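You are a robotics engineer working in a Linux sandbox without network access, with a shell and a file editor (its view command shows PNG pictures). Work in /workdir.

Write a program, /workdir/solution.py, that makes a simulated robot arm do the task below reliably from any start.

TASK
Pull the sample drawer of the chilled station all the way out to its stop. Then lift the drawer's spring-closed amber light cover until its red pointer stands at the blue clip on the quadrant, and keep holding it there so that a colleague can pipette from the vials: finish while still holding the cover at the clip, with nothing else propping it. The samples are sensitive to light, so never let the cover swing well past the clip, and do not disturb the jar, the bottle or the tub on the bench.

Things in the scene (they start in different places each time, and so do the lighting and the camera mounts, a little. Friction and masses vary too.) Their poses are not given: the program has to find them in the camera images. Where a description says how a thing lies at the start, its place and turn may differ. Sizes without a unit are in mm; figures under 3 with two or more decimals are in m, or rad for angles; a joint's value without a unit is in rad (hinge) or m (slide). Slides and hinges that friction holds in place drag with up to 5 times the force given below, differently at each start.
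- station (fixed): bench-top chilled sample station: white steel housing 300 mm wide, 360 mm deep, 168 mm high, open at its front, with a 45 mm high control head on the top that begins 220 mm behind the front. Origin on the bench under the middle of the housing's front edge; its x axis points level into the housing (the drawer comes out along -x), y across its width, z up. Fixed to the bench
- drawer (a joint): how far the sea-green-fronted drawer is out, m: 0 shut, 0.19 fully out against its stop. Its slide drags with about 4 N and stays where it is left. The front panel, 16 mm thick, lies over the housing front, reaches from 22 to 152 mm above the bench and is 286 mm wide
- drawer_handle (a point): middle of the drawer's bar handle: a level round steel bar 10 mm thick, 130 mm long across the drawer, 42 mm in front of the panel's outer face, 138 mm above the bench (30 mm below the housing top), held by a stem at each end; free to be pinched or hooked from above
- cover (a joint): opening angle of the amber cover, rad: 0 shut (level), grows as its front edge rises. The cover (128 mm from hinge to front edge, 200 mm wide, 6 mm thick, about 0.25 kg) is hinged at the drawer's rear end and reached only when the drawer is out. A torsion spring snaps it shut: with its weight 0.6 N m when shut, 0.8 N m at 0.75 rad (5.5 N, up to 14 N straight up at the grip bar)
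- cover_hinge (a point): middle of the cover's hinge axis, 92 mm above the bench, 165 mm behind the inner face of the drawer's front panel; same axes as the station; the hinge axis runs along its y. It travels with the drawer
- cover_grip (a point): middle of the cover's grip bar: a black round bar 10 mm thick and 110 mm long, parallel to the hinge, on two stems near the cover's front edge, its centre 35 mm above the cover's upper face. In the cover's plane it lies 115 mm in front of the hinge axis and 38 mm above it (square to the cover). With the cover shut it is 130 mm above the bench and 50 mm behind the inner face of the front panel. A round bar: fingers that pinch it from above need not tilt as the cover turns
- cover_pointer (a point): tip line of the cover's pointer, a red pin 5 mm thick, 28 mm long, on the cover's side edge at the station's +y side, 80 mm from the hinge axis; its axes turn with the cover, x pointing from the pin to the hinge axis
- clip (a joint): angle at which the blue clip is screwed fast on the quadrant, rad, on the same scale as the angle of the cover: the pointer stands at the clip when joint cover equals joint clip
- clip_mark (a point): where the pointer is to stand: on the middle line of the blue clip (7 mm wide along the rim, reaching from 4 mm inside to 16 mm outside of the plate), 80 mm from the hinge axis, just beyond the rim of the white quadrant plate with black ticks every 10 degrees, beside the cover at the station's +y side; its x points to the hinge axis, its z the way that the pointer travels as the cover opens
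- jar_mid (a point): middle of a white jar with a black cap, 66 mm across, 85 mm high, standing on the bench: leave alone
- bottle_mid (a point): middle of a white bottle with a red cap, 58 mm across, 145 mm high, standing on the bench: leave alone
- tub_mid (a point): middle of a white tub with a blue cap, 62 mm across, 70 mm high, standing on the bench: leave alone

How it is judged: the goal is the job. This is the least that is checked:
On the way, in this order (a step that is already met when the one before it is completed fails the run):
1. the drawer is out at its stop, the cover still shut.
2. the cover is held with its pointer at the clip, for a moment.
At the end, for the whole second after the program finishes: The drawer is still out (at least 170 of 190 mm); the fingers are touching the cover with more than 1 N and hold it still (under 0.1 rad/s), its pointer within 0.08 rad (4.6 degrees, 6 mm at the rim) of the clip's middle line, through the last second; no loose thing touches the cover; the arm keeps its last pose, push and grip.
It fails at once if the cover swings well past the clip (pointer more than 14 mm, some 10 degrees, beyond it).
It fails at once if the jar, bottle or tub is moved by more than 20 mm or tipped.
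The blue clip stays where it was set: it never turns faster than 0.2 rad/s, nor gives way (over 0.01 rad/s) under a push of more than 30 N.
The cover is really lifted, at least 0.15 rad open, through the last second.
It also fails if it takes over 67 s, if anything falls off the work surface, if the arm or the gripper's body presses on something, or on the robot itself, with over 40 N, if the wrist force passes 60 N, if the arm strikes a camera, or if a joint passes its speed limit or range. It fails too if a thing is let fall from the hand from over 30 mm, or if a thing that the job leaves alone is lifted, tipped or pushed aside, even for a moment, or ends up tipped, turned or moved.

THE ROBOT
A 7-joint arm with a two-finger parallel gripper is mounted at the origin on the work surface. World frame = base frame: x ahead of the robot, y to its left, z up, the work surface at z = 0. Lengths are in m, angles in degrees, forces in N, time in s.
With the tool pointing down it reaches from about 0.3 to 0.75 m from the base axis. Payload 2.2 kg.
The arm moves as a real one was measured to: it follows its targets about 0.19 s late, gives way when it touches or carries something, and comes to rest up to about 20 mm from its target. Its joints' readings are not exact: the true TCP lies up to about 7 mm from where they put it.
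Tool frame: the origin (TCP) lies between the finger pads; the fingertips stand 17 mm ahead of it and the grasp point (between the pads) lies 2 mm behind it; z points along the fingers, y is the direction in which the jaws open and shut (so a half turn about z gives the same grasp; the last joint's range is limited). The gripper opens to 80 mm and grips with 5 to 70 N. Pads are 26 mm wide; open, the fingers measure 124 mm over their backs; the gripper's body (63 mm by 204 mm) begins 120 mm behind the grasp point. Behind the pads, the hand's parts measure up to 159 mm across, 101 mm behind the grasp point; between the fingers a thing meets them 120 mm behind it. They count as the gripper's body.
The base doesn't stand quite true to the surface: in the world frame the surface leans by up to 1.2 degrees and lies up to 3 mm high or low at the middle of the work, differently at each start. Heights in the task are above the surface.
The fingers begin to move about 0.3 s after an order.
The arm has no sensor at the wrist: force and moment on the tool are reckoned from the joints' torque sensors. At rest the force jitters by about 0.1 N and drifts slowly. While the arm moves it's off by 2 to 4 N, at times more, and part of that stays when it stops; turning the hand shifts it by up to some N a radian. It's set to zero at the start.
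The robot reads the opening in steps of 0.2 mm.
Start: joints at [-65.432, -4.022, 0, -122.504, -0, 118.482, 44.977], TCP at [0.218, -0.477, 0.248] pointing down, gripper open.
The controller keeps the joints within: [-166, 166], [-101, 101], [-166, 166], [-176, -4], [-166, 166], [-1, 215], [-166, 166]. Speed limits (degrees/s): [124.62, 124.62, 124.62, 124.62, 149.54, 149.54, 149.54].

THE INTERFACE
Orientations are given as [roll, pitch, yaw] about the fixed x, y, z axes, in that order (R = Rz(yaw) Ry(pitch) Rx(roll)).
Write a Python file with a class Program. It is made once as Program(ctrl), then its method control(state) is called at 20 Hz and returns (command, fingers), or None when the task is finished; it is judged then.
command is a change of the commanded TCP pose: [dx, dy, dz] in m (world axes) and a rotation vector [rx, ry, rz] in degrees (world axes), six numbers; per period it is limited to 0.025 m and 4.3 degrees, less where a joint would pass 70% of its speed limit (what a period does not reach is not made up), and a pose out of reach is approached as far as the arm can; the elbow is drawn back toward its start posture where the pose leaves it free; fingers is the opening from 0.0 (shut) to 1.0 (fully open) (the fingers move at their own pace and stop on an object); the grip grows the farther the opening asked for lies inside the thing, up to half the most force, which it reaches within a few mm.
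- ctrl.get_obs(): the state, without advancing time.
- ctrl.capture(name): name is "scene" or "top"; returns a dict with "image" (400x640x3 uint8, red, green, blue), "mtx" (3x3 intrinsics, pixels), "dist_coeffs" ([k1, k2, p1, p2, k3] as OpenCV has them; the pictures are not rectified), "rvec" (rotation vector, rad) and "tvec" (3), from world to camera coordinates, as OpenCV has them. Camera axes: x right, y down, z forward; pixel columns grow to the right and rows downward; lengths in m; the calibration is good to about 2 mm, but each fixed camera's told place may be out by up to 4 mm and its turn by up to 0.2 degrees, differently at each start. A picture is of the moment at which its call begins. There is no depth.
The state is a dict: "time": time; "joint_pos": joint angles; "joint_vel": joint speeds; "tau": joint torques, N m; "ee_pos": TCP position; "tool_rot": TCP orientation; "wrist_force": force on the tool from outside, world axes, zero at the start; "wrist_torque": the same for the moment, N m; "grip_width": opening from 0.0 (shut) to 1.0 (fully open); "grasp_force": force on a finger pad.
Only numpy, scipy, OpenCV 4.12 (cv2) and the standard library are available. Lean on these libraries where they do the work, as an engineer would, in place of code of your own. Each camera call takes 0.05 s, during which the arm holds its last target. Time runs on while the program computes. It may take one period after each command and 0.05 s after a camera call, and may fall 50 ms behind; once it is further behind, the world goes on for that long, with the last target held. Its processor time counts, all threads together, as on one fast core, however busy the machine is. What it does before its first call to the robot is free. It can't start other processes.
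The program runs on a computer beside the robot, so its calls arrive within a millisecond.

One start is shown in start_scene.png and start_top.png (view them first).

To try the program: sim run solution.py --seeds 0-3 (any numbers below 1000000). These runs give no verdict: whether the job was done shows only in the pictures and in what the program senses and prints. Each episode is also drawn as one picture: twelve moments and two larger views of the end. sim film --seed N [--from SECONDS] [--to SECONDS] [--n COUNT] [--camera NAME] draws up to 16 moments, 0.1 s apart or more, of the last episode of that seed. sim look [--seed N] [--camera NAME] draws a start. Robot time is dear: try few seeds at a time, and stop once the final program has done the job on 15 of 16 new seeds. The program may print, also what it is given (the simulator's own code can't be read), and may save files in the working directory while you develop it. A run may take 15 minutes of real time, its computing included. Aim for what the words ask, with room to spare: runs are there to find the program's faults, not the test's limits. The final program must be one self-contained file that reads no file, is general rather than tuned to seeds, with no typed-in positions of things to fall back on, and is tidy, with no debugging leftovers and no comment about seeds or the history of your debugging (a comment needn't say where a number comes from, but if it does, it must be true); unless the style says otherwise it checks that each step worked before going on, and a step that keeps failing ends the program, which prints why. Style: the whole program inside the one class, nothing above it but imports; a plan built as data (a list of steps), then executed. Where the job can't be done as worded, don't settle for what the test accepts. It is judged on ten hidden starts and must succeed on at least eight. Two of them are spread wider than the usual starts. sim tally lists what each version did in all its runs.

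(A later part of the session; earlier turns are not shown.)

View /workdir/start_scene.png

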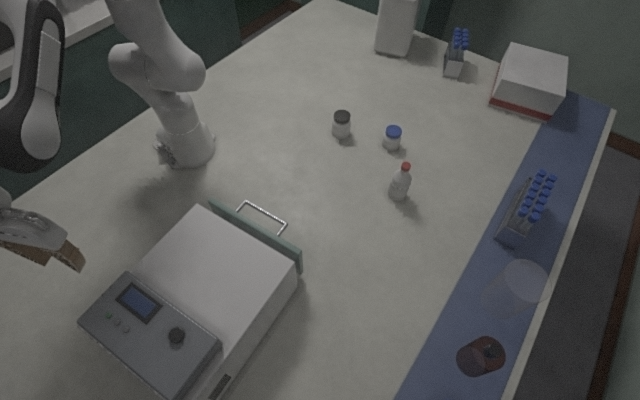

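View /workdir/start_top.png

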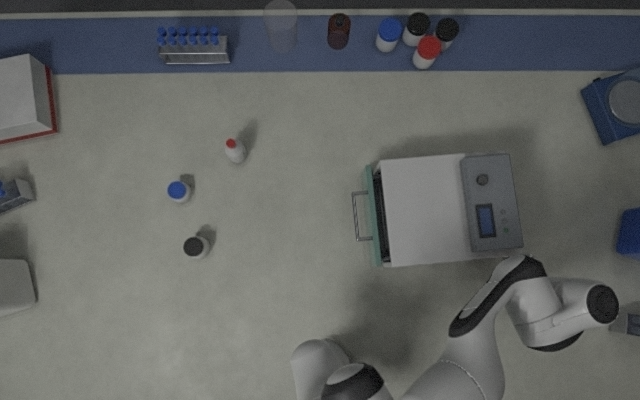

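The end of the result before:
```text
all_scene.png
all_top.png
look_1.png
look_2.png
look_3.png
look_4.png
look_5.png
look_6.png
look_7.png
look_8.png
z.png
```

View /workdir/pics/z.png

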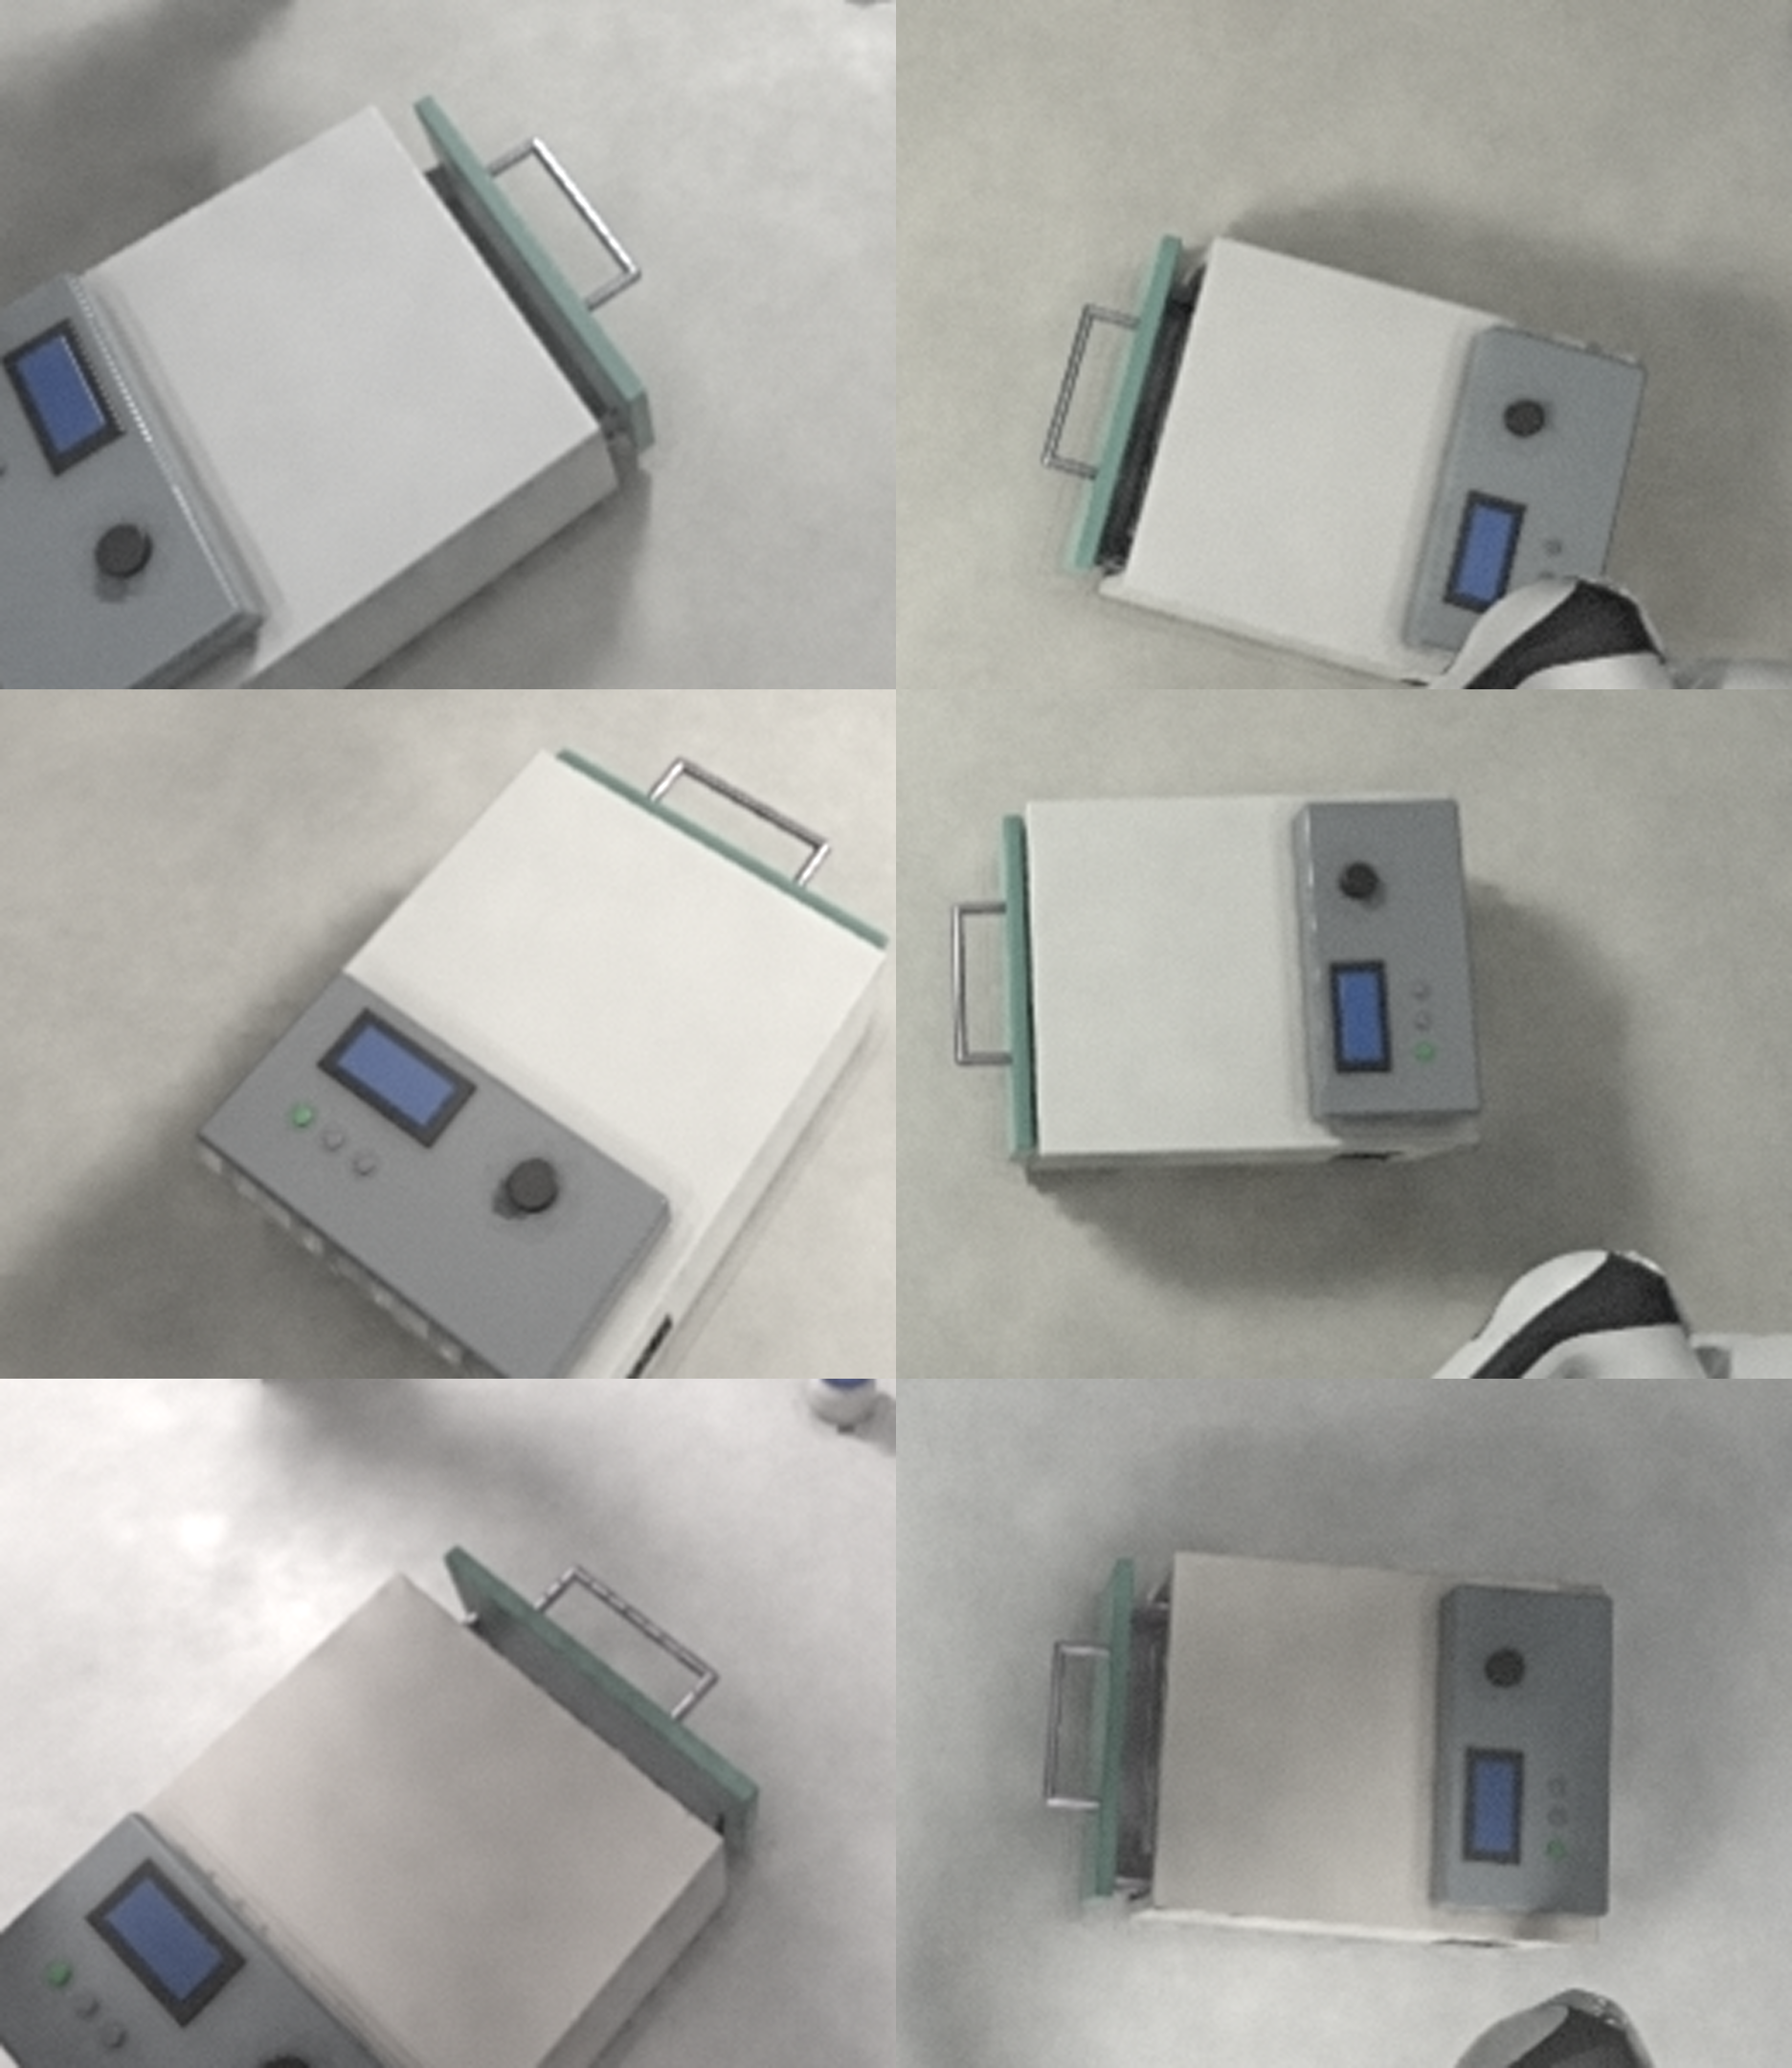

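```bash
cd /workdir; cat > v1.py <<'E'
import pickle,cv2,numpy as np,time
from scipy import ndimage,optimize
from scipy.spatial.transform import Rotation as Rot
np.set_printoptions(precision=4,suppress=True,linewidth=160)
def view(fr):
    c=fr[0]; v={k:np.array(c[k],float) for k in ('mtx','dist_coeffs','rvec','tvec')}
    v['image']=np.mean([f['image'] for f in fr],0).astype(np.float32)
    v['R']=cv2.Rodrigues(v['rvec'])[0]; v['eye']=-v['R'].T@v['tvec']; return v
def proj(v,P):
    P=np.asarray(P,float)
    c=P@v['R'].T+v['tvec']; n=c[...,:2]/c[...,2:]; n=n*(1+v['dist_coeffs'][0]*(n**2).sum(-1,keepdims=True))
    return n*v['mtx'][0,0]+v['mtx'][:2,2]
def samp(im,uv): return cv2.remap(im,uv.astype(np.float32),None,cv2.INTER_LINEAR)
if __name__=='__main__':
  out=[]
  for i in range(12):
    d=pickle.load(open(f'data/s{i}.pkl','rb'))
    X,Y=np.meshgrid(np.arange(.2,.85,.003),np.arange(-.5,.5,.003),indexing='ij')
    G=[]
    for n in ('top','scene'):
        v=view(d[n]); im=samp(v['image'],proj(v,np.dstack([X,Y,X*0+.152])))
        im=im/np.median(v['image'].reshape(-1,3),0)
        g=(np.minimum(im[...,1]-im[...,0],2.5*(im[...,1]-im[...,2])))/(im[...,1]+.1); G.append(g)
    out.append(np.hstack(G+[np.minimum(*G)]))
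  cv2.imwrite('pics/z.png',np.clip(np.vstack([np.hstack(out[i:i+2]) for i in range(0,12,2)])*1000,0,255))
E
python3 v1.py
```

View /workdir/pics/z.png

```text
[ WARN:0@0.372] global loadsave.cpp:1063 imwrite_ Unsupported depth image for selected encoder is fallbacked to CV_8U.
```

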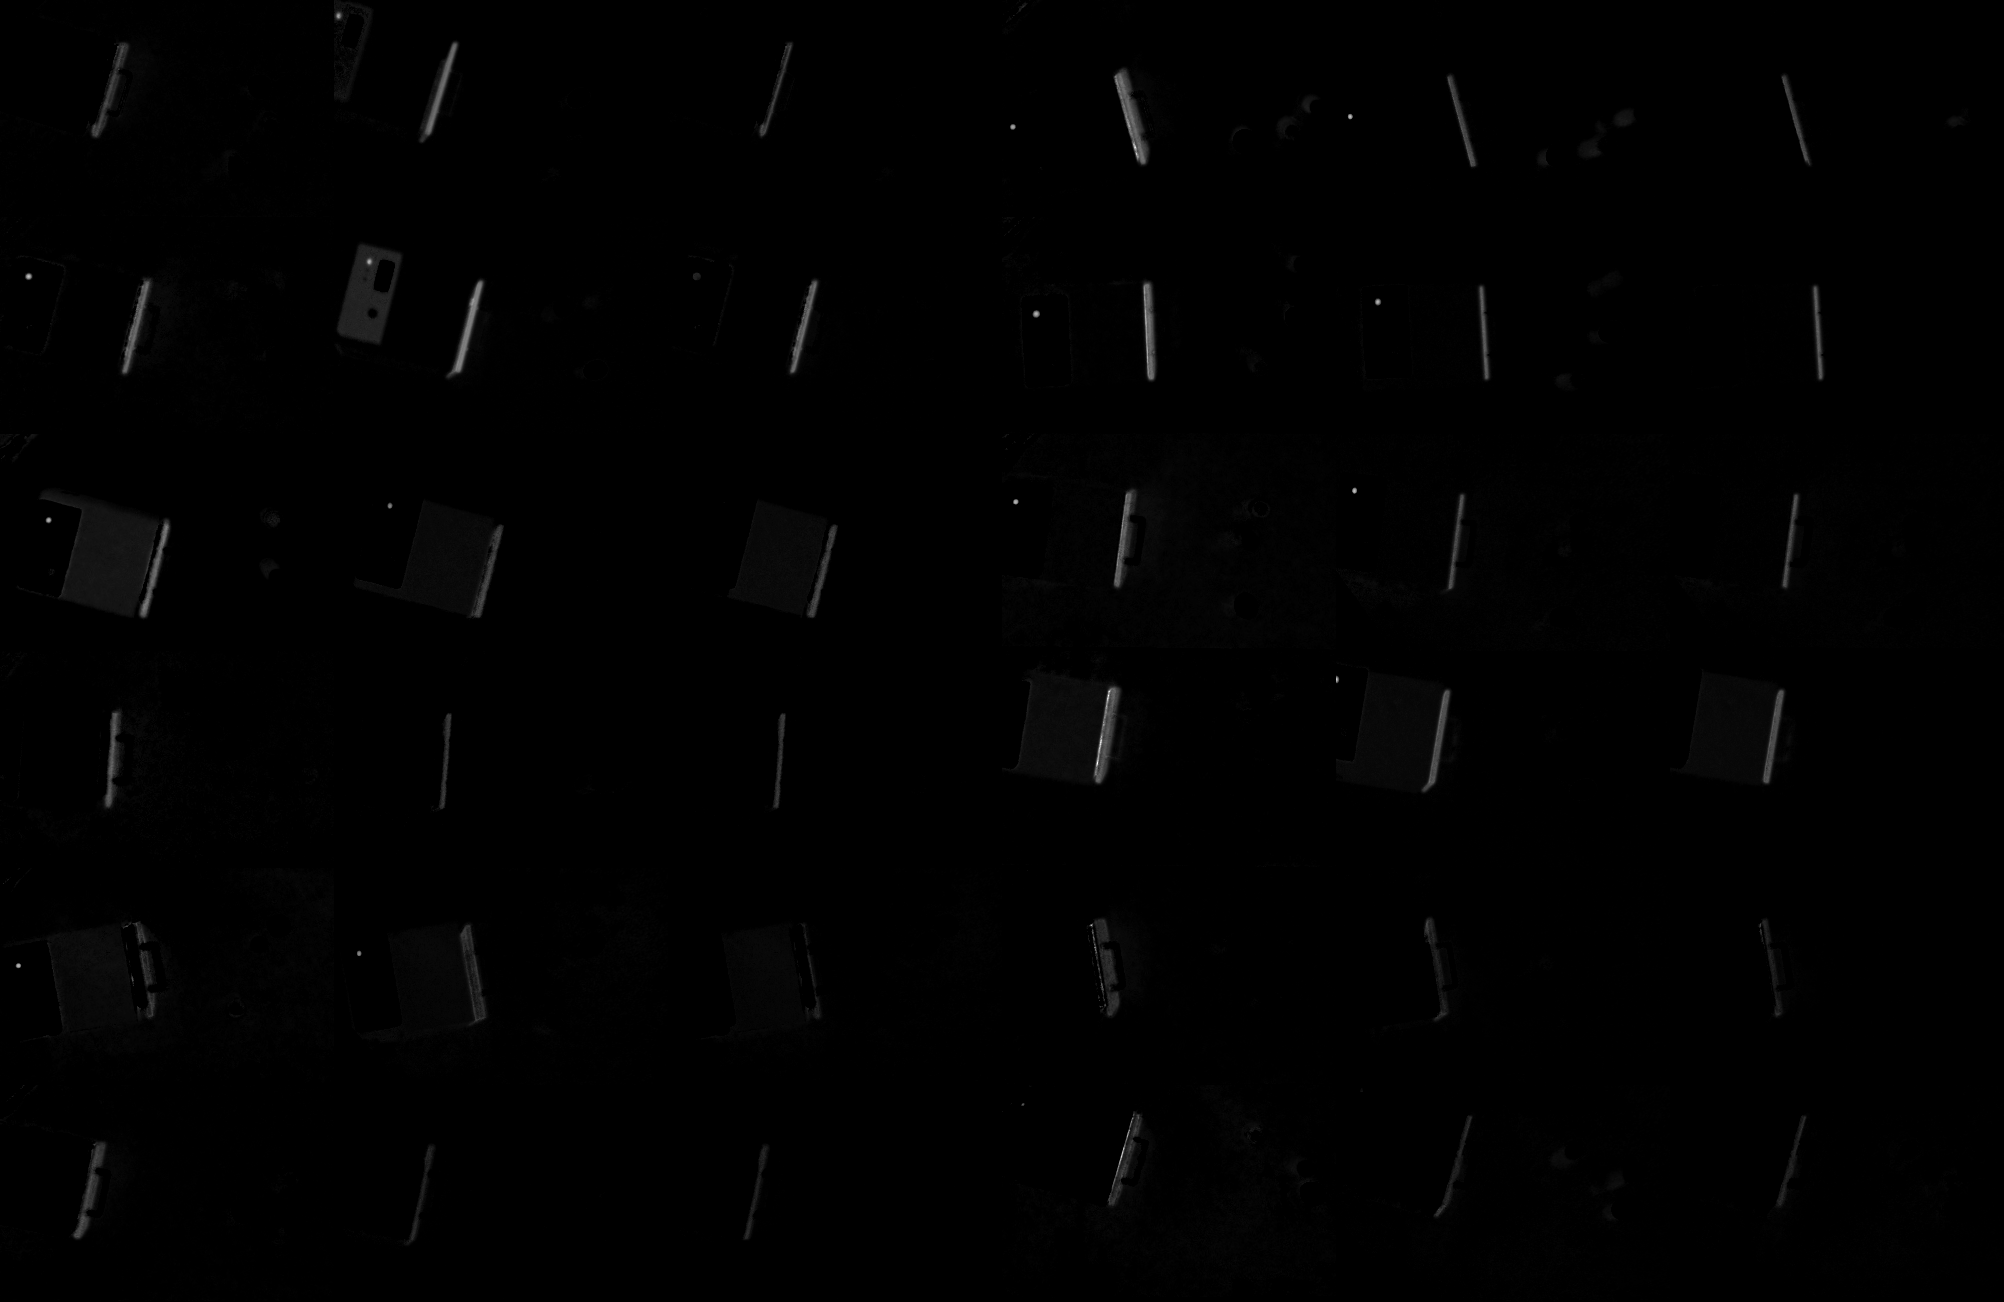

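```bash
cd /workdir; cat > v2.py <<'E'
from v1 import *
def green(im):
    r,g,b=np.moveaxis(im,-1,0)
    return (g-r-1.5*np.maximum(b-g,0))/(g+.25)
def coarse(V):
    st=.004
    X,Y=np.meshgrid(np.arange(.1,.95,st),np.arange(-.6,.6,st),indexing='ij')
    P=np.dstack([X,Y,X*0+.152])
    ims=[samp(v['image']/np.median(v['image'][::4,::4].reshape(-1,3),0),proj(v,P)) for v in V]
    g=np.clip(np.minimum(*[green(i) for i in ims]),0,.15)
    a,b=np.meshgrid(*[np.arange(-42,43)*st]*2,indexing='ij')
    best=(0,)
    for yaw in np.radians(np.arange(0,180,2)):
        u=a*np.cos(yaw)+b*np.sin(yaw); w=-a*np.sin(yaw)+b*np.cos(yaw)
        k=(abs(u)<.008)&(abs(w)<.143); o=(abs(u)<.03)&(abs(w)<.165)&~k
        s=cv2.filter2D(g,-1,(k/k.sum()-o/o.sum()).astype(np.float32))
        j=np.unravel_index(s.argmax(),s.shape)
        if s[j]>best[0]: best=(s[j],P[j],yaw)
    return best,g
def frame(p):
    return Rot.from_rotvec([p[4],p[5],0]).as_matrix()@Rot.from_euler('z',p[3]).as_matrix()
def world(p,pts,moving):
    q=np.array(pts,float); q[...,0]-=p[6]*moving
    return q@frame(p).T+p[:3]
if __name__=='__main__':
  out=[]
  for i in range(12):
    d=pickle.load(open(f'data/s{i}.pkl','rb'))
    V=[view(d[n]) for n in ('top','scene')]
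    t=time.process_time();b,g=coarse(V);print(i,b[0],b[1],np.degrees(b[2]),time.process_time()-t)
    yaw=b[2]-np.pi
    p=np.array([b[1][0],b[1][1],0,yaw,0,0,0])
    U,W=np.meshgrid(np.arange(-.08,.08,.001),np.arange(-.18,.18,.001))
    out.append(np.hstack([samp(v['image'],proj(v,world(p,np.dstack([U,W,U*0+.152]),0))) for v in V]))
  im=np.clip(np.vstack([np.hstack(out[i:i+4]) for i in range(0,12,4)])[...,::-1]*1.5,0,255).astype(np.uint8)
  cv2.imwrite('pics/z.png',cv2.resize(im,None,fx=1.4,fy=1.4))
E
python3 v2.py
```

View /workdir/pics/z.png

```text
0 0.072760604 [ 0.468 -0.18   0.152] 74.0 0.27903162299999984
1 0.061977193 [ 0.556 -0.124  0.152] 106.0 0.268231541
2 0.08231056 [ 0.528 -0.096  0.152] 76.0 0.2637509330000001
3 0.05554417 [ 0.548 -0.056  0.152] 94.0 0.2666131380000003
4 0.07161899 [ 0.608 -0.036  0.152] 76.0 0.2640784140000001
5 0.061215717 [ 0.52  -0.14   0.152] 82.0 0.2813566120000002
6 0.06945262 [ 0.528 -0.168  0.152] 86.0 0.27375739600000015
7 0.07161826 [ 0.456 -0.192  0.152] 80.0 0.25713627500000014
8 0.0706107 [ 0.516 -0.076  0.152] 100.0 0.2510349999999999
9 0.083575234 [ 0.5   -0.2    0.152] 100.0 0.2632425340000002
10 0.070545025 [ 0.52  -0.24   0.152] 78.0 0.25943877000000004
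11 0.07920401 [ 0.428 -0.14   0.152] 74.0 0.2712667120000001
```

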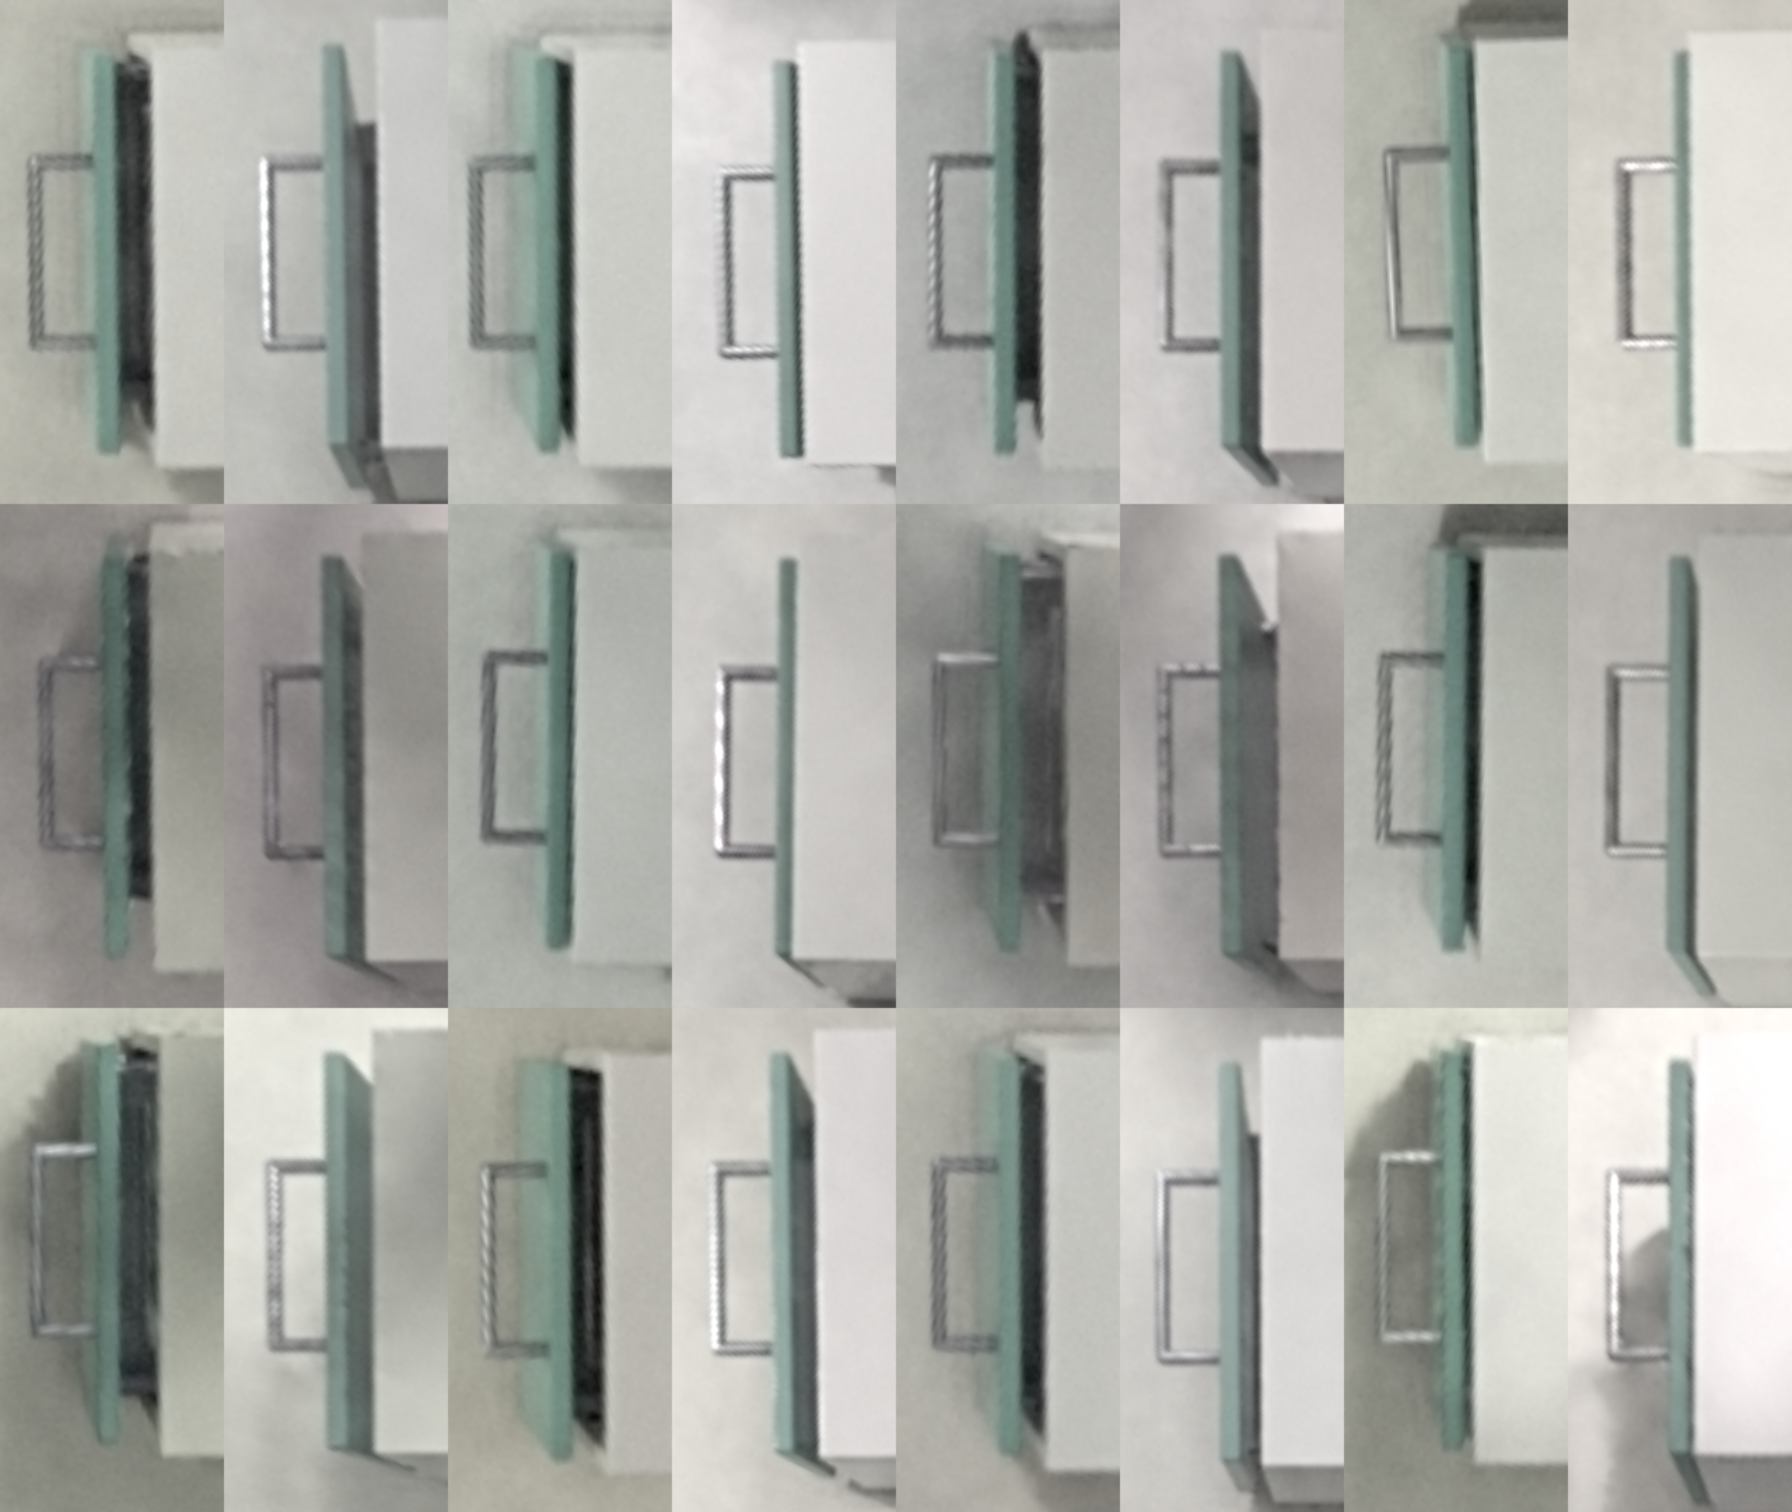

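```bash
cd /workdir; cat > v3.py <<'E'
from v2 import *
def edges(segs,step=.004,chunk=5):
    P=[];T=[]
    for a,b in segs:
        a=np.array(a,float);b=np.array(b,float);n=chunk*max(1,round(np.linalg.norm(b-a)/step/chunk))
        P.append(np.linspace(a,b,n));T.append(np.tile((b-a)/np.linalg.norm(b-a),(n,1)))
    return np.vstack(P),np.vstack(T)
seg=[((x,-.14,.152),(x,.14,.152)) for x in (0,-.016)]+[((-.014,y,.152),(-.002,y,.152)) for y in (-.143,.143)]*2
seg+=[((x,-.055,.138),(x,.055,.138)) for x in (-.063,-.053)]+[((-.05,y,.138),(-.025,y,.138)) for y in (-.07,-.06,.06,.07)]
P,T=edges(seg)
def score(v,p):
    uv=proj(v,world(p,P,0)); t=proj(v,world(p,P+.001*T,0))-uv
    n=t[:,::-1]*[1,-1]/np.linalg.norm(t,axis=1,keepdims=True)
    s=samp(v['image'],np.stack([uv+.7*n,uv-.7*n]))
    c=np.linalg.norm((s[0]-s[1]).reshape(-1,5,3).mean(1),axis=1)
    return np.sqrt(c+5).mean()
def fine(v,p0):
    R=frame(p0)
    def mk(q):
        p=p0.copy();p[:3]+=R@[q[0]*.001,q[1]*.001,0];p[3]+=q[2]*.01;return p
    f=lambda q:-score(v,mk(q))
    q=min(([a,0,c] for a in np.arange(-12,12.1,1.5) for c in range(-4,5)),key=f)
    q=min(([q[0],b,q[2]] for b in np.arange(-15,15.1,1)),key=f)
    r=optimize.minimize(f,q,method='Nelder-Mead',options=dict(initial_simplex=q+np.vstack([np.zeros(3),np.eye(3)]),xatol=.05,fatol=1e-3))
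    return mk(r.x),r.x,-r.fun
if __name__=='__main__':
  out=[]
  for i in range(12):
    d=pickle.load(open(f'data/s{i}.pkl','rb'))
    V=[view(d[n]) for n in ('top','scene')]
    b,g=coarse(V)
    yaw=b[2]-np.pi
    p0=np.array([b[1][0]+.008*np.cos(yaw),b[1][1]+.008*np.sin(yaw),0,yaw,0,0,0])
    p1=np.array([b[1][0]-.008*np.cos(yaw),b[1][1]-.008*np.sin(yaw),0,yaw+np.pi,0,0,0])
    U,W=np.meshgrid(np.arange(-.08,.08,.001),np.arange(-.18,.18,.001))
    for v in V:
        p,q,s=fine(v,p0);print(i,q,round(s,2),round(fine(v,p1)[2],2),end=' | ')
        im=samp(v['image'],proj(v,world(p,np.dstack([U,W,U*0+.152]),0)))
        im[37:324:6,[64,80]]=(255,0,0);im[[37,323],50:95:3]=(255,0,0)
        out.append(im)
    print()
  im=np.clip(np.vstack([np.hstack(out[i:i+8]) for i in range(0,24,8)])[...,::-1]*1.5,0,255).astype(np.uint8)
  cv2.imwrite('pics/z.png',cv2.resize(im,None,fx=1.4,fy=1.4))
E
python3 v3.py
```

View /workdir/pics/z.png

```text
0 [-4.3792  1.7706 -1.4799] 6.6 5.08 | 0 [-1.4166 -6.3682 -1.0086] 6.22 4.32 | 
1 [ 2.2958  2.6416 -0.2749] 7.03 6.1 | 1 [ 2.876   4.7887 -1.7075] 8.3 6.62 | 
2 [-2.2829  1.7023 -0.0859] 6.73 6.23 | 2 [11.4533 -2.1391 -0.3462] 6.63 6.22 | 
3 [ 6.8185 -3.81   -2.0963] 7.44 6.11 | 3 [ 1.7751 -4.9781 -0.804 ] 6.65 4.93 | 
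4 [ 1.8996  2.1693 -0.9935] 5.0 4.07 | 4 [-2.5595 -0.7253 -0.9283] 5.37 4.97 | 
5 [ 0.5029 -3.724   0.878 ] 7.57 6.04 | 5 [ 0.6433 -0.0159  1.2676] 7.1 5.23 | 
6 [ 1.1112 -3.2286 -0.0583] 4.64 4.27 | 6 [-2.3585 -0.6581 -0.2027] 5.42 4.26 | 
7 [-1.138  -2.724   1.1241] 6.82 5.61 | 7 [-2.5743  0.0863  0.9382] 6.61 4.74 | 
8 [ -4.6269 -12.5314   0.5089] 5.18 4.38 | 8 [-0.9168 -7.4832 -0.3543] 6.63 5.1 | 
9 [ 0.9441  0.9741 -0.8078] 5.75 4.93 | 9 [-2.9735 -7.3293 -1.189 ] 6.19 6.04 | 
10 [ 1.1394 -2.1516 -0.4913] 6.08 4.61 | 10 [11.4216  2.9432 -0.4957] 6.18 5.82 | 
11 [ 1.7337 -8.2921 -0.1717] 6.29 5.51 | 11 [ 1.7862 -3.3339 -0.8979] 7.25 5.78 |
```

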